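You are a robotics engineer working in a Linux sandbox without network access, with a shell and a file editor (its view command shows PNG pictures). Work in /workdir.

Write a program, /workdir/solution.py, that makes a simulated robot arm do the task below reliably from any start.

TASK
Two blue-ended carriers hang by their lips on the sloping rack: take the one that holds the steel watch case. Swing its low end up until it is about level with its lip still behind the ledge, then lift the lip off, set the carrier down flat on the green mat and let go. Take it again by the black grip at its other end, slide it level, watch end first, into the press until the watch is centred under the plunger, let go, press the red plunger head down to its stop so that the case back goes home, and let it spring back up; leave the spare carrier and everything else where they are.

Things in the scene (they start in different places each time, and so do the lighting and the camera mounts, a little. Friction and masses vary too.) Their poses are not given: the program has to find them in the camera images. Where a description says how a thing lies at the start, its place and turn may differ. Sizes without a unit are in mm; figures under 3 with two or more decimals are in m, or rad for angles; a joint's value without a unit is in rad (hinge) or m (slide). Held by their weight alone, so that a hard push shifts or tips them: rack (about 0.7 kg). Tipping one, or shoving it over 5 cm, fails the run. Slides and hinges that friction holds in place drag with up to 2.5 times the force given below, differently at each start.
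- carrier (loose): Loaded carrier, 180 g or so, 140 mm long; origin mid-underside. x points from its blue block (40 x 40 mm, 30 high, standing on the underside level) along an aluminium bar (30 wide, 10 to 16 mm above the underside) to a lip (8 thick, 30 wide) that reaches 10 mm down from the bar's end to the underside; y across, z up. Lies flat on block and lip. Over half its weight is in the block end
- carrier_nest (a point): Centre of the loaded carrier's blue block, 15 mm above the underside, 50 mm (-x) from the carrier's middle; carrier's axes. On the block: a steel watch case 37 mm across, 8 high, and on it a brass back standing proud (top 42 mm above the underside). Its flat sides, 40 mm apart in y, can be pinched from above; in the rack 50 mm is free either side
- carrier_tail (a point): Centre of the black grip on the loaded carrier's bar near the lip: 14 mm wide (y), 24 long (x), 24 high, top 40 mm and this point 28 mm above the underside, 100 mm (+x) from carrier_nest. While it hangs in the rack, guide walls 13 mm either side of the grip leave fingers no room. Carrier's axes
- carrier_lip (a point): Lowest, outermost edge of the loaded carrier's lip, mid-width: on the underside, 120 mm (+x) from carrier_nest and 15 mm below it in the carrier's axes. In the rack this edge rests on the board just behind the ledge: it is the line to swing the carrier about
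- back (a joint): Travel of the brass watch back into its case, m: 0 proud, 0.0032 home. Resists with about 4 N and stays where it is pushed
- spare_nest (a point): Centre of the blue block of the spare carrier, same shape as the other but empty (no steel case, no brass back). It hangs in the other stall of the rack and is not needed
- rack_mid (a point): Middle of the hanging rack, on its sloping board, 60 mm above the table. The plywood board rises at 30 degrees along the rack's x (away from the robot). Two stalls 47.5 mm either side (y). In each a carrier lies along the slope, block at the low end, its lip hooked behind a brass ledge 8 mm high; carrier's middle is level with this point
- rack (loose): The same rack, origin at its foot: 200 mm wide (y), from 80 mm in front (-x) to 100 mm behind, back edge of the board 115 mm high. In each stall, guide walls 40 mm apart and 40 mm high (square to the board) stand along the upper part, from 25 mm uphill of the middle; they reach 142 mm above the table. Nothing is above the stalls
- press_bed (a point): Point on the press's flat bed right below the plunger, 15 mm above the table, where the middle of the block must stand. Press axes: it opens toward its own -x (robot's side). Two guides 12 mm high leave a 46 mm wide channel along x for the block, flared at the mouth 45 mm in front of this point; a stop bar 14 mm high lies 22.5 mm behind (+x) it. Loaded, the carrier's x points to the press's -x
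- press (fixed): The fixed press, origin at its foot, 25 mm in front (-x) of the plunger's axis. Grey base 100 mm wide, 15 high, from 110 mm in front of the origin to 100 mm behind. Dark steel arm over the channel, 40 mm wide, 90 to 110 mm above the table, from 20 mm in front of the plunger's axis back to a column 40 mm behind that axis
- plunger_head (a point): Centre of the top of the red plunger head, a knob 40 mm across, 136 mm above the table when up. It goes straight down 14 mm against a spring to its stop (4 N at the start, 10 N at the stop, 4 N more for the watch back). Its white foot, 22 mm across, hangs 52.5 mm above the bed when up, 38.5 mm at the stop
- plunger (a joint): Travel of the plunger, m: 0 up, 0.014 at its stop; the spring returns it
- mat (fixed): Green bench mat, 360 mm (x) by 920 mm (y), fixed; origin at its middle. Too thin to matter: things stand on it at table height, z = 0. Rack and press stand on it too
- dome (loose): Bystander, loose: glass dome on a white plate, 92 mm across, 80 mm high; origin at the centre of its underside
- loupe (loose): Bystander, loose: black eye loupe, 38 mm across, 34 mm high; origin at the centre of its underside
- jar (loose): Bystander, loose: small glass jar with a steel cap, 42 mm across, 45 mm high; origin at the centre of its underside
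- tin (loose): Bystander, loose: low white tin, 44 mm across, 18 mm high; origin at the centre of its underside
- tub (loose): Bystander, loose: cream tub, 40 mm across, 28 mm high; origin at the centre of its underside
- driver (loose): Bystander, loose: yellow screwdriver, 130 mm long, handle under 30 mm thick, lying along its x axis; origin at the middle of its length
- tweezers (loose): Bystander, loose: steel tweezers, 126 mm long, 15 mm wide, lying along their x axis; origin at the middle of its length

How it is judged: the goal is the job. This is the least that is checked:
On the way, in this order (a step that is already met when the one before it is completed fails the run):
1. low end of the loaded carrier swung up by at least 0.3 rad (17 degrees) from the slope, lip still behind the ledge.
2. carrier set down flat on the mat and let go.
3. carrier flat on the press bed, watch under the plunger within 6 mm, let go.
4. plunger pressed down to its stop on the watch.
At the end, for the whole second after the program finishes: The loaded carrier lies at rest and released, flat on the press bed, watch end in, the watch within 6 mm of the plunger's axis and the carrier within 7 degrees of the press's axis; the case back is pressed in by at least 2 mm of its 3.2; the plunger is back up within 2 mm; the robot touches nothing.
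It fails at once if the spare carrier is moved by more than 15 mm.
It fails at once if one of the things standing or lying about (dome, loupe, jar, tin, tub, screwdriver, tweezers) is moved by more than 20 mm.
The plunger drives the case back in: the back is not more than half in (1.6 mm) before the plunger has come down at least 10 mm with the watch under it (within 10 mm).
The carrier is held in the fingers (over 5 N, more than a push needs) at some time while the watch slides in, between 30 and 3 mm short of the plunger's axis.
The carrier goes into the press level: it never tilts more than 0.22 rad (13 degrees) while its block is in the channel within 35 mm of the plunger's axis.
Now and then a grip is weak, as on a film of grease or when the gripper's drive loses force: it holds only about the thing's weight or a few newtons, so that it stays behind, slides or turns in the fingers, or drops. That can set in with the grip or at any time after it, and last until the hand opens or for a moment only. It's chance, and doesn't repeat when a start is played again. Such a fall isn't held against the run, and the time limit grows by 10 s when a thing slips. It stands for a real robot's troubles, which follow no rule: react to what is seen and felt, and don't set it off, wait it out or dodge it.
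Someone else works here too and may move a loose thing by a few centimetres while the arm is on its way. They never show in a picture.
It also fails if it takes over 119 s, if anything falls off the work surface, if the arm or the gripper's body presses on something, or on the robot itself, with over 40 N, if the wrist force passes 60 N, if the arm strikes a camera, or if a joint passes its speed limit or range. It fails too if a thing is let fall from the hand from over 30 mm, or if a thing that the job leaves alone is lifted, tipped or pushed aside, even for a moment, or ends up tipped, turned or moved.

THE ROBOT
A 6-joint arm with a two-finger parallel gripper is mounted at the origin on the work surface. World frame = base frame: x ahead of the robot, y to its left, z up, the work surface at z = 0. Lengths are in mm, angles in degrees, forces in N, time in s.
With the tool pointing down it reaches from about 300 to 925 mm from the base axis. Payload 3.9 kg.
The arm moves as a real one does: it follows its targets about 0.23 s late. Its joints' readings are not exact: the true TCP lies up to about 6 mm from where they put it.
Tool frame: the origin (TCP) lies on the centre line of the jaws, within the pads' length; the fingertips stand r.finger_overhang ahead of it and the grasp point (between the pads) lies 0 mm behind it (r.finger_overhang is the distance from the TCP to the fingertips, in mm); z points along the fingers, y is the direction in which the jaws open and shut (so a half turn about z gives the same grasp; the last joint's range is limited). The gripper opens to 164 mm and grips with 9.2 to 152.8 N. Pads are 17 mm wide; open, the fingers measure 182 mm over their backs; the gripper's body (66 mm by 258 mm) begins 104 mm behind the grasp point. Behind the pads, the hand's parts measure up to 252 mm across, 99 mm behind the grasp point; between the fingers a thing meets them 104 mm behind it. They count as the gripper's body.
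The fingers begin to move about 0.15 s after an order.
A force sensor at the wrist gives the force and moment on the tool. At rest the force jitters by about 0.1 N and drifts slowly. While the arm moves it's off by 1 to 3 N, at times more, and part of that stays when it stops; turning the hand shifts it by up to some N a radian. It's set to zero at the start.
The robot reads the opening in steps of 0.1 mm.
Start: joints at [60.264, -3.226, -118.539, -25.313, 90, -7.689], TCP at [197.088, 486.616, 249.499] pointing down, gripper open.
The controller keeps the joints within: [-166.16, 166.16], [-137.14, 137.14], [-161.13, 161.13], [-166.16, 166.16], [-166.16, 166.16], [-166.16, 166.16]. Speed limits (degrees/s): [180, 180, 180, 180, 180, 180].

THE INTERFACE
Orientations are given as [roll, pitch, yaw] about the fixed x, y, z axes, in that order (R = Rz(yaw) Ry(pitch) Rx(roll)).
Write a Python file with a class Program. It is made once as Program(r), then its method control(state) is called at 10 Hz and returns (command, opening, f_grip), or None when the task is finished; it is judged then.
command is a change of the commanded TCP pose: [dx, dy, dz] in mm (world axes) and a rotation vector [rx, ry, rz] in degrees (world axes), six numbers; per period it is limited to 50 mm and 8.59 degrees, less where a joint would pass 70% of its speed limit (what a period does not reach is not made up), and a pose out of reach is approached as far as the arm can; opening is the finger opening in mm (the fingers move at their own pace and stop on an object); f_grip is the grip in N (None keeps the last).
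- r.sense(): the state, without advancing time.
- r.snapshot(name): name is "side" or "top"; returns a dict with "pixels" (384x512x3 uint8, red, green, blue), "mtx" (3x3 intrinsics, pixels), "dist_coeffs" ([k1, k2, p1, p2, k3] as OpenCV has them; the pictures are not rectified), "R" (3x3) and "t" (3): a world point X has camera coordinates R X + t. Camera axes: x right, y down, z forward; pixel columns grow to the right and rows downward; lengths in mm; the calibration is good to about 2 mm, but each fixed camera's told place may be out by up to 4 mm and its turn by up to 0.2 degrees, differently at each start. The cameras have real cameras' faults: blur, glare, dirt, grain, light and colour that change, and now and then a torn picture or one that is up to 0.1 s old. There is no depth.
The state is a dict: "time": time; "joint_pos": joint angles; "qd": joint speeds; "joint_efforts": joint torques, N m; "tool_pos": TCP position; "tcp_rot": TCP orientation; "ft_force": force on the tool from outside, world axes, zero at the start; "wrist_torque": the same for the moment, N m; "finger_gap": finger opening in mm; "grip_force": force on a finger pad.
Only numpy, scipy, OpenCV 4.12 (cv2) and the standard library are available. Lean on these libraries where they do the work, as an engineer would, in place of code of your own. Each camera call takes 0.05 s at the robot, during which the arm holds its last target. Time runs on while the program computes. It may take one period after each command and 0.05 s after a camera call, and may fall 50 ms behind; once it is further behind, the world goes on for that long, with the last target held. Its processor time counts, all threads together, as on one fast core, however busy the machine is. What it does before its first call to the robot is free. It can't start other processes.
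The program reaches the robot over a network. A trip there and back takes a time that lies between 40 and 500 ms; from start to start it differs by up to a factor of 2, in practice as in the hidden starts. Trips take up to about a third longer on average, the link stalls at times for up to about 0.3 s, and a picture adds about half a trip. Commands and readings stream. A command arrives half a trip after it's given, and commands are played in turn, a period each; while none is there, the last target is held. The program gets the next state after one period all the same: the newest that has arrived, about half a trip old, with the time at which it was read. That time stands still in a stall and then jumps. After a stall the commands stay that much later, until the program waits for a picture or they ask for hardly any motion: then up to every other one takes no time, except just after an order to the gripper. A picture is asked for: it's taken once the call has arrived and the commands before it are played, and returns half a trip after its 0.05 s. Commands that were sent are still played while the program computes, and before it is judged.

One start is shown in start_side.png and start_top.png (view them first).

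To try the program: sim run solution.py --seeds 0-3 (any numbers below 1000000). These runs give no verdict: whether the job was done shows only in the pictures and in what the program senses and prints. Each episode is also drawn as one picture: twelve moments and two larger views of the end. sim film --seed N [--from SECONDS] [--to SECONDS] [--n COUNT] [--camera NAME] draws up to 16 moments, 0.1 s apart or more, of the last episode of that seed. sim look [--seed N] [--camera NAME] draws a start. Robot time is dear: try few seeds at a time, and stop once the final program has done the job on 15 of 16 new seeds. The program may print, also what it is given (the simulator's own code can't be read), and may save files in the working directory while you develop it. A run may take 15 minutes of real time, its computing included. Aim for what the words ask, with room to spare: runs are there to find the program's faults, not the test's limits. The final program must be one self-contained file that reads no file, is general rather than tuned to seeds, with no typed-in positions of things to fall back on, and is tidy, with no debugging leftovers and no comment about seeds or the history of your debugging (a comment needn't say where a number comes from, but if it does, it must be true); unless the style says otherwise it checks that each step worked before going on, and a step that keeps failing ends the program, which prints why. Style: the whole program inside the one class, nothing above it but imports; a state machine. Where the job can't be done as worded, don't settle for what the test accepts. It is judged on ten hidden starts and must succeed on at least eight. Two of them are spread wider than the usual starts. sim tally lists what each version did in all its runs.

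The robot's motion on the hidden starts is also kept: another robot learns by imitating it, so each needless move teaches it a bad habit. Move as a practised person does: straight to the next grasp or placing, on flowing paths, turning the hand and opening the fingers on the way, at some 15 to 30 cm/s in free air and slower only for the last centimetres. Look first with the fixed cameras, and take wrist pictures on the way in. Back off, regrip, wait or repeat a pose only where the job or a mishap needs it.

View /workdir/start_side.png

View /workdir/start_top.png

```bash
cd /workdir; ls -la; sim --help; sim run --help; sim look --help; sim film --help; nproc; python3 -c "import cv2,scipy,numpy;print(cv2.__version__,scipy.__version__,numpy.__version__)"; pip list 2>/dev/null
```

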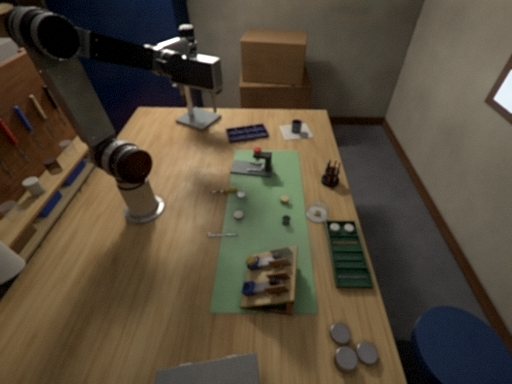

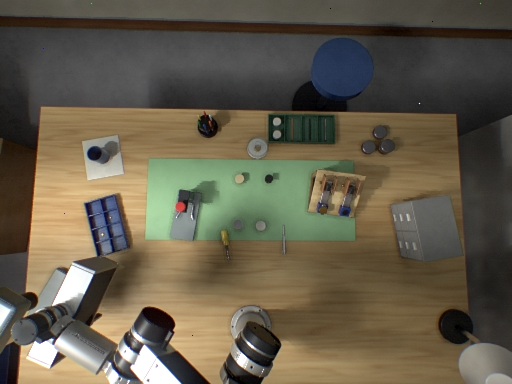

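```text
total 528
drwxr-xr-x  3 agent agent   4096 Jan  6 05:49 .
drwxr-xr-x 23 root  root    4096 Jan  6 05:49 ..
drwxr-xr-x  2 agent agent   4096 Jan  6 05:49 pics
-rw-r--r--  1 agent agent 276151 Jan  1  1970 start_side.png
-rw-r--r--  1 agent agent 247764 Jan  1  1970 start_top.png
usage: sim [-h] {run,look,film,tally} ...

positional arguments:
  {run,look,film,tally}

options:
  -h, --help            show this help message and exit
usage: sim run [-h] [--seeds SEEDS] [--film] program

positional arguments:
  program

options:
  -h, --help     show this help message and exit
  --seeds SEEDS
  --film
usage: sim look [-h] [--seed SEED] [--camera CAMERA]

options:
  -h, --help       show this help message and exit
  --seed SEED
  --camera CAMERA
usage: sim film [-h] [--seed SEED] [--from START] [--to STOP] [--n N]
                [--camera CAMERA]

options:
  -h, --help       show this help message and exit
  --seed SEED
  --from START
  --to STOP
  --n N
  --camera CAMERA
4
4.12.0 1.16.1 2.3.5
```

```bash
cd /workdir; ls pics; python3 -c "
import cv2
a=cv2.imread('start_top.png');b=cv2.imread('start_side.png');print(a.shape)
cv2.imwrite('/tmp/a.png',cv2.resize(a[135:270,140:380],None,fx=6,fy=6,interpolation=cv2.INTER_CUBIC))
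cv2.imwrite('/tmp/b.png',cv2.resize(b[135:325,190:340],None,fx=6,fy=6,interpolation=cv2.INTER_CUBIC))
"; sim look --seed 1; sim tally
```

View /tmp/a.png

View /tmp/b.png

```text
(384, 512, 3)
picture: /workdir/pics/look_1.png
no runs yet
```

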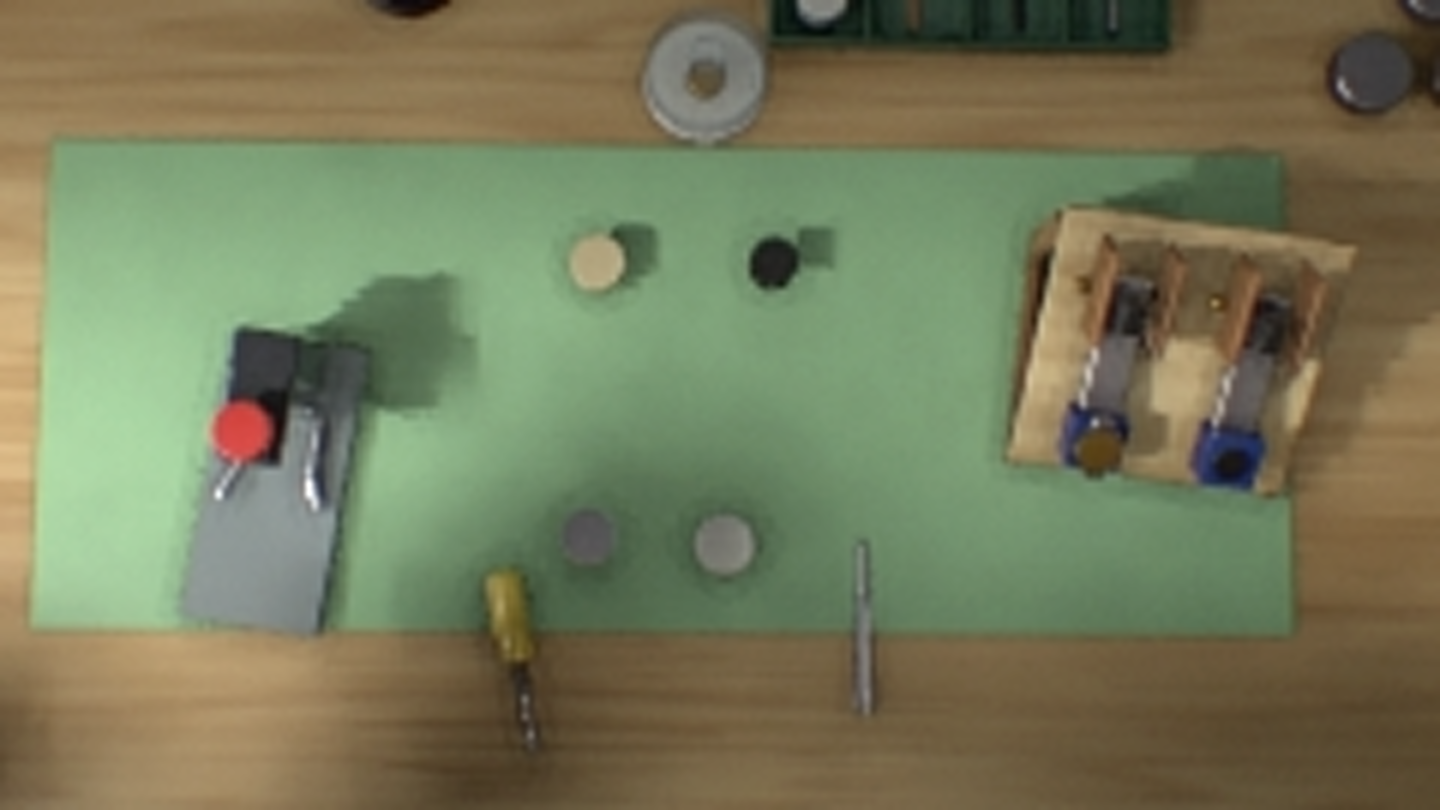

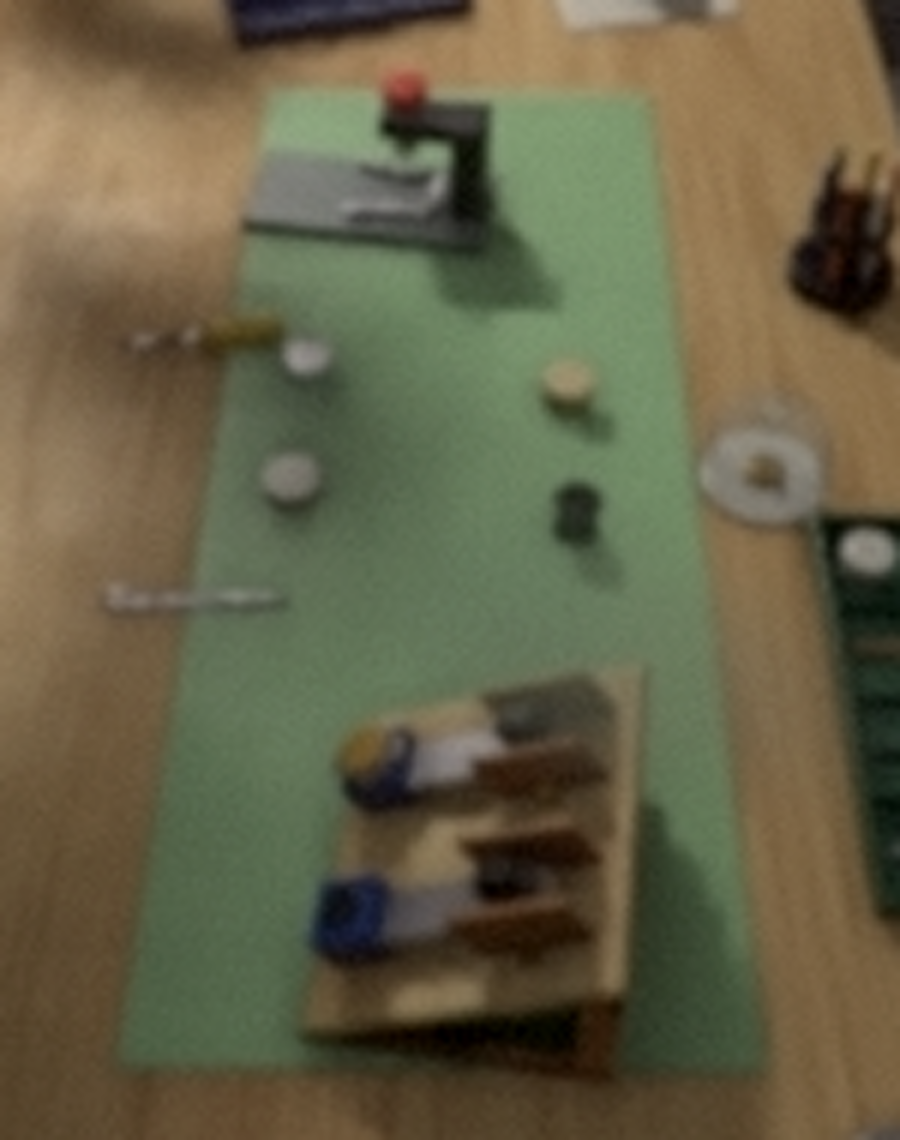

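```bash
cd /workdir; for s in 2 3 4 5 6 7 8 9; do sim look --seed $s; done; ls -la pics; python3 -c "
import cv2
print(cv2.imread('pics/look_1.png').shape)"; sim look --seed 1 --camera foo
```

View /workdir/pics/look_1.png

```text
picture: /workdir/pics/look_2.png
picture: /workdir/pics/look_3.png
picture: /workdir/pics/look_4.png
picture: /workdir/pics/look_5.png
picture: /workdir/pics/look_6.png
picture: /workdir/pics/look_7.png
picture: /workdir/pics/look_8.png
picture: /workdir/pics/look_9.png
total 2416
drwxr-xr-x 2 agent agent   4096 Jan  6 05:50 .
drwxr-xr-x 3 agent agent   4096 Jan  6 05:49 ..
-rw-r--r-- 1 agent agent 272788 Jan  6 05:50 look_1.png
-rw-r--r-- 1 agent agent 275606 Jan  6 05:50 look_2.png
-rw-r--r-- 1 agent agent 266302 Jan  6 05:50 look_3.png
-rw-r--r-- 1 agent agent 275918 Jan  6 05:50 look_4.png
-rw-r--r-- 1 agent agent 273465 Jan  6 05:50 look_5.png
-rw-r--r-- 1 agent agent 270029 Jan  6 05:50 look_6.png
-rw-r--r-- 1 agent agent 273191 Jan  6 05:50 look_7.png
-rw-r--r-- 1 agent agent 272623 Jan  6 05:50 look_8.png
-rw-r--r-- 1 agent agent 268932 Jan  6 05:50 look_9.png
(384, 512, 3)
refused: cameras: side, top
```

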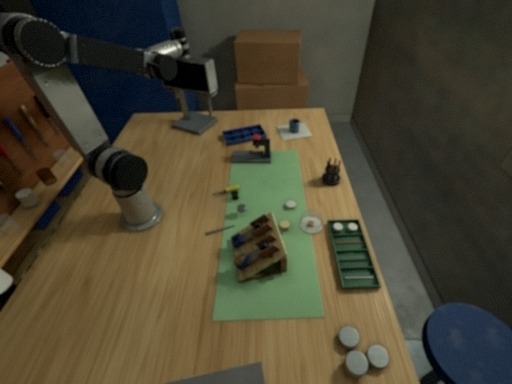

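```bash
cd /workdir; mkdir -p dev/look; for s in $(seq 0 23); do for c in top side; do p=$(sim look --seed $s --camera $c | awk '{print $2}'); cp $p dev/look/${c}_$s.png; done; done; python3 -c "
import cv2,numpy as np
for k in range(2):
  ims=[cv2.resize(cv2.imread(f'dev/look/top_{s}.png')[115:285,120:390],None,fx=2,fy=2,interpolation=cv2.INTER_CUBIC) for s in range(k*12,k*12+12)]
  cv2.imwrite(f'/tmp/m{k}.png',np.vstack([np.hstack(ims[i*3:i*3+3]) for i in range(4)]))
"
```

View /tmp/m0.png

View /tmp/m1.png

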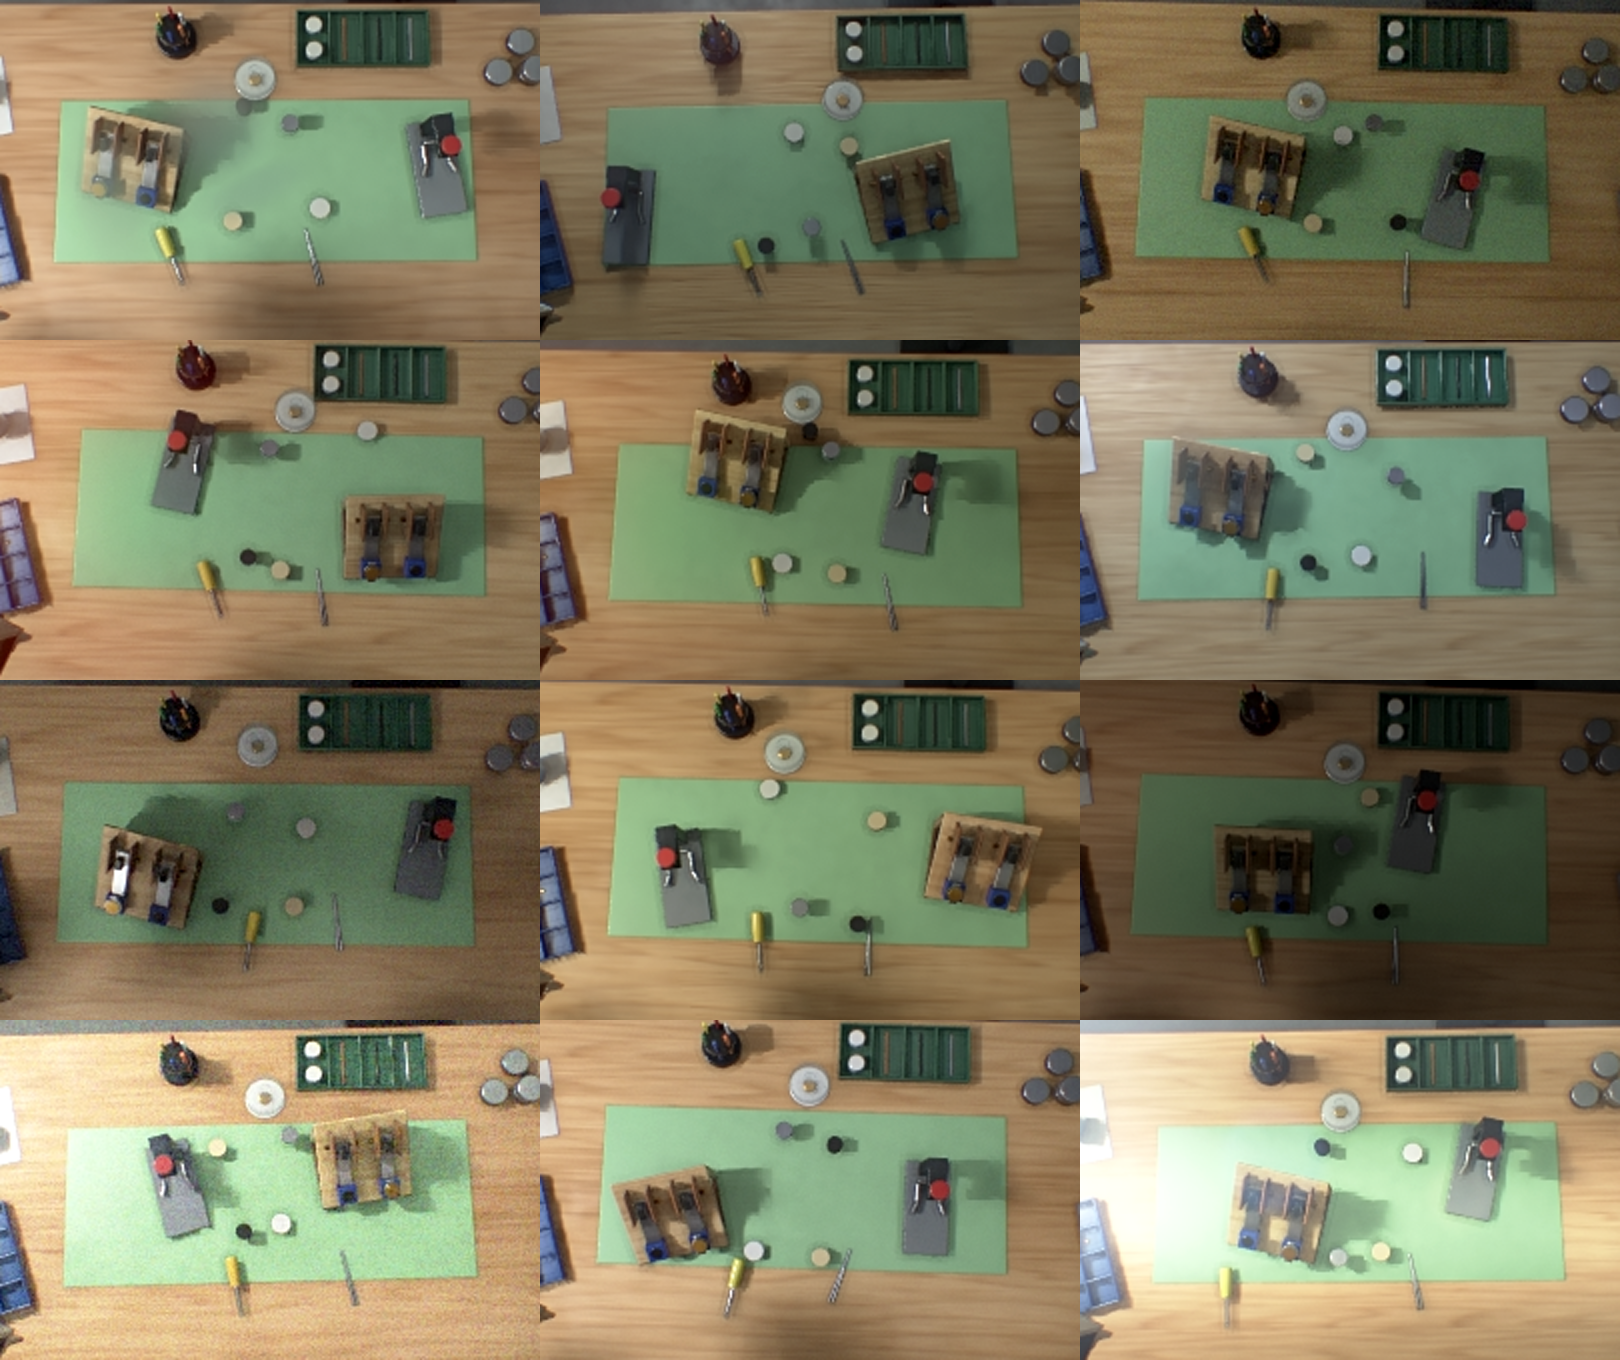

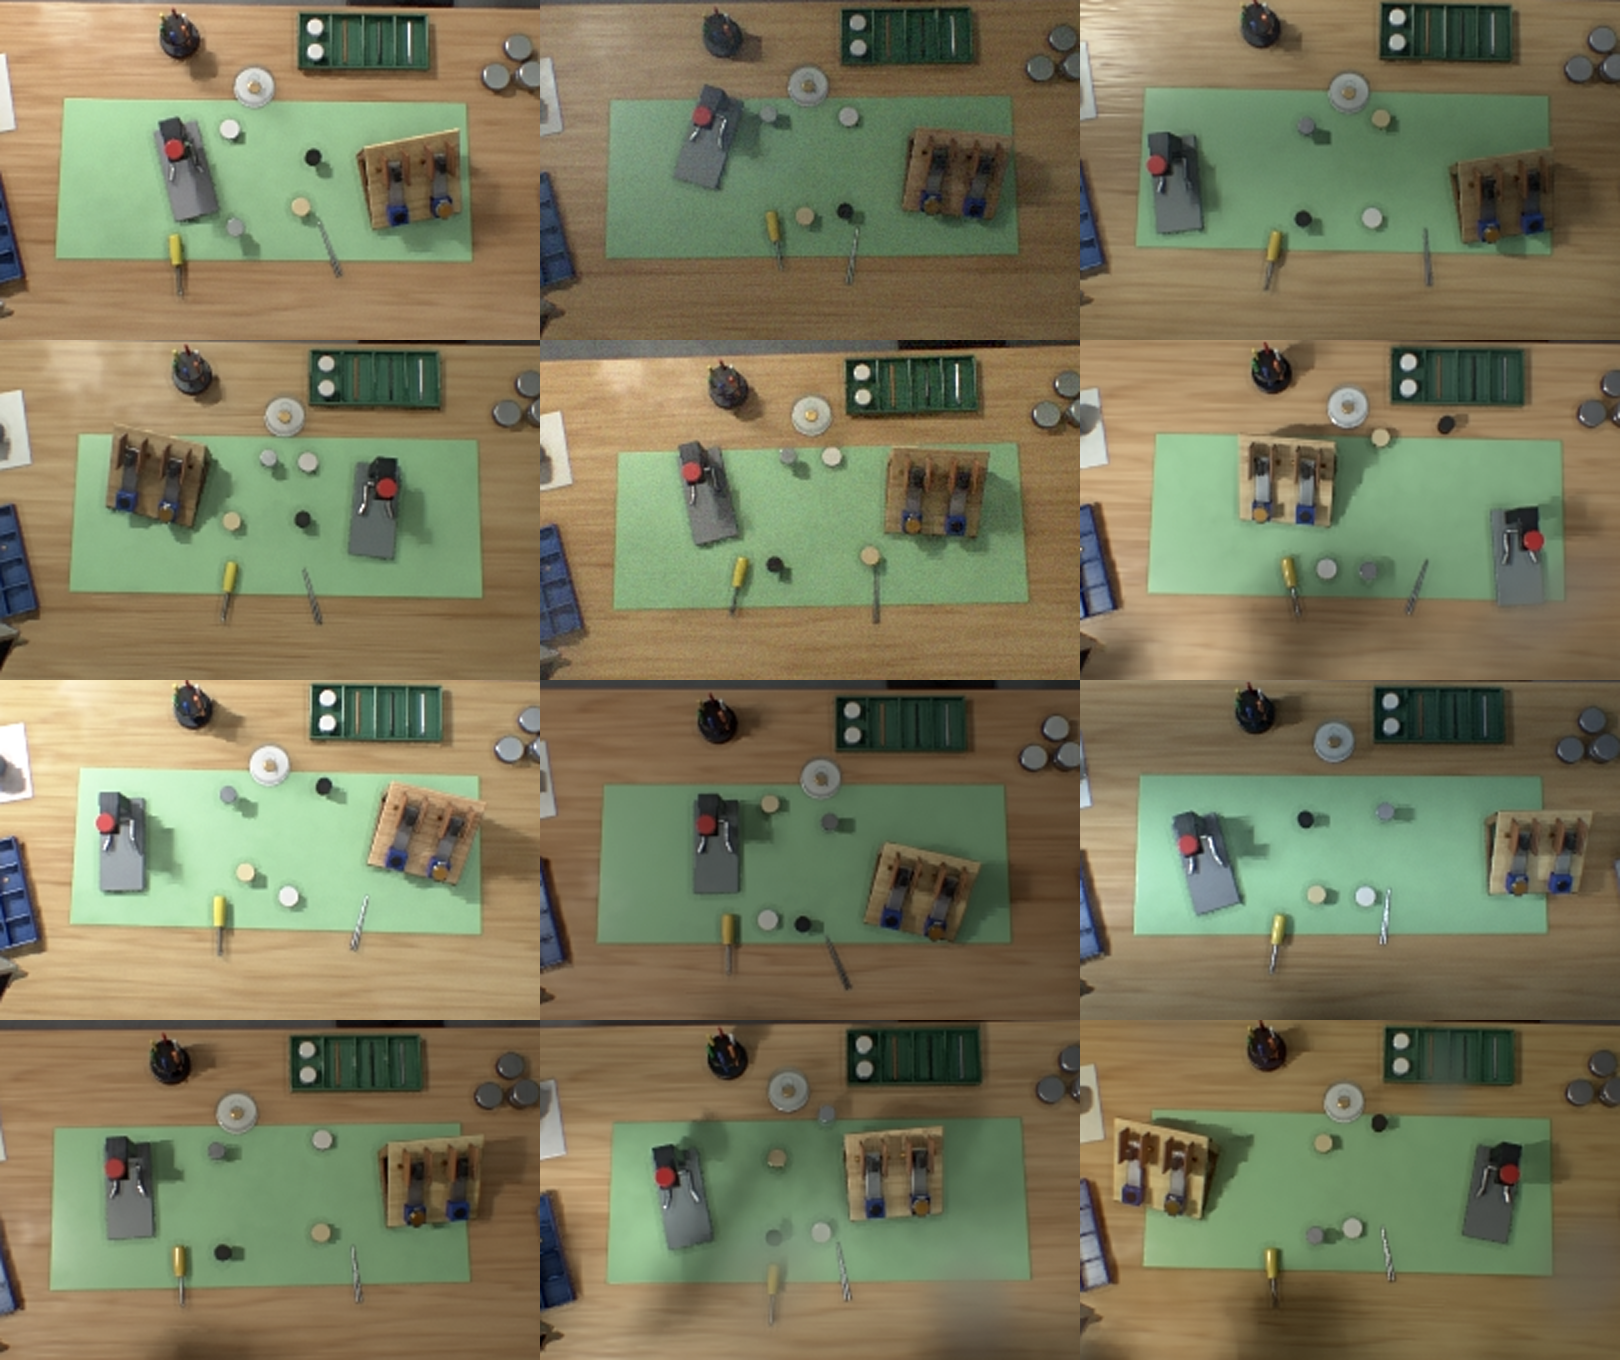

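```bash
cd /workdir; cat > dev/probe1.py <<'E'
import numpy as np, pickle, time
from scipy.spatial.transform import Rotation as Ro
class Program:
    def __init__(s,r):
        s.r=r; s.log=[]; s.pics=[]; s.g=s.run(); s.op=164
        print('overhang',r.finger_overhang,[a for a in dir(r) if not a.startswith('_')])
    def snap(s):
        for c in('top','side'):
            t0=s.r.sense()['time']; p=s.r.snapshot(c); st=s.r.sense(); s.pics.append((c,p,st)); print(c,t0,st['time'])
    def go(s,p,R,T):
        n=int(T*10); p0=s.p.copy(); R0=s.R; rv=(R*R0.inv()).as_rotvec()
        for i in range(1,n+1):
            u=i/n;u=u*u*(3-2*u); pn=p0+(np.array(p)-p0)*u; Rn=Ro.from_rotvec(rv*u)*R0
            c=np.r_[pn-s.p,(Rn*s.R.inv()).as_rotvec(degrees=True)]; s.p=pn;s.R=Rn
            yield c
        for i in range(9): yield np.zeros(6)
    def run(s):
        st=s.st; print(st)
        s.p=np.array(st['tool_pos'],float); s.R=Ro.from_euler('xyz',st['tcp_rot'],degrees=True)
        s.snap(); s.snap()
        y0=st['tcp_rot'][2]; base=0 if abs(y0)<90 else 180
        D=lambda yaw,t=0: Ro.from_euler('ZY',[yaw,t],degrees=True)*Ro.from_euler('xyz',[180,0,base],degrees=True)
        s.op=76
        yield from s.go([470,330,190],D(-10,-30),2.); s.snap()
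        yield from s.go([540,0,100],D(-70,0),2.5); s.snap()
        s.op=30
        yield from s.go([470,-300,190],D(10,-30),2.5); s.snap()
        s.op=0
        yield from s.go([540,0,40],D(0,0),2.5); s.snap()
        f0=np.array(s.st['ft_force'])
        for i in range(90):
            if s.st['ft_force'][2]-f0[2]>5: break
            d=-1.5 if s.p[2]>s.r.finger_overhang+9 else -.4
            s.p[2]+=d; yield np.r_[0,0,d,0,0,0]
        for i in range(12): yield np.zeros(6)
        s.snap()
        yield from s.go(s.p+[0,0,30],s.R,.8)
    def control(s,st):
        s.st=st
        c=next(s.g,None)
        if c is None:
            pickle.dump((s.log,s.pics),open('/workdir/dev/probe1.pkl','wb')); return None
        s.log.append((st,s.p.copy(),s.R.as_rotvec(),s.op))
        return c,s.op,30
E
time sim run dev/probe1.py --seeds 0
```

```text
seed 0: stopped at 24.30 s: the force at the wrist passed 60 N (24.3 s)
  peaks (forces smoothed over 0.04 s; joint_speed as a share of its limit): {'wrist_N': 60.6, 'joint_speed': 0.42}
  printed:
    overhang 11.0 ['PlanningError', 'finger_overhang', 'sense', 'snapshot']
    {'time': 0.0, 'joint_pos': array([  60.26227743,   -3.22274247, -118.57328467,  -25.28858212,
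             90.00034768,   -7.69283915]), 'qd': array([ 0.01939461, -0.05401772, -0.06188306, -0.03132718, -0.0313122 ,
            0.00822778]), 'joint_efforts': array([ 5.42586878e-03, -3.14325449e+01,  2.94801132e+01, -7.78783785e+00,
           -1.80044732e-02,  3.00844367e-03]), 'tool_pos': array([196.90418302, 486.26993654, 249.05275349]), 'tcp_rot': array([-1.79991361e+02,  6.13558995e-02,  6.79551210e+01]), 'ft_force': array([0., 0., 0.]), 'wrist_torque': array([-5.83304669e-05, -8.20728304e-04,  4.96467086e-04]), 'grip_force': 0.0, 'finger_gap': 164.04}
    top 0.0 0.4
    side 0.4 1.0083
    top 1.0083 1.575
    side 1.575 2.1833
    top 5.1167 5.825
    side 5.825 6.3917
    top 9.7583 10.475
    side 10.475 11.0583
    top 14.45 15.1
    side 15.1 15.6583
    top 19.0583 19.6333
    side 19.6333 20.2583
seed 0 drawn, picture: /workdir/pics/film_1_0.png
1 run

real	0m38.069s
user	0m0.044s
sys	0m0.018s
```

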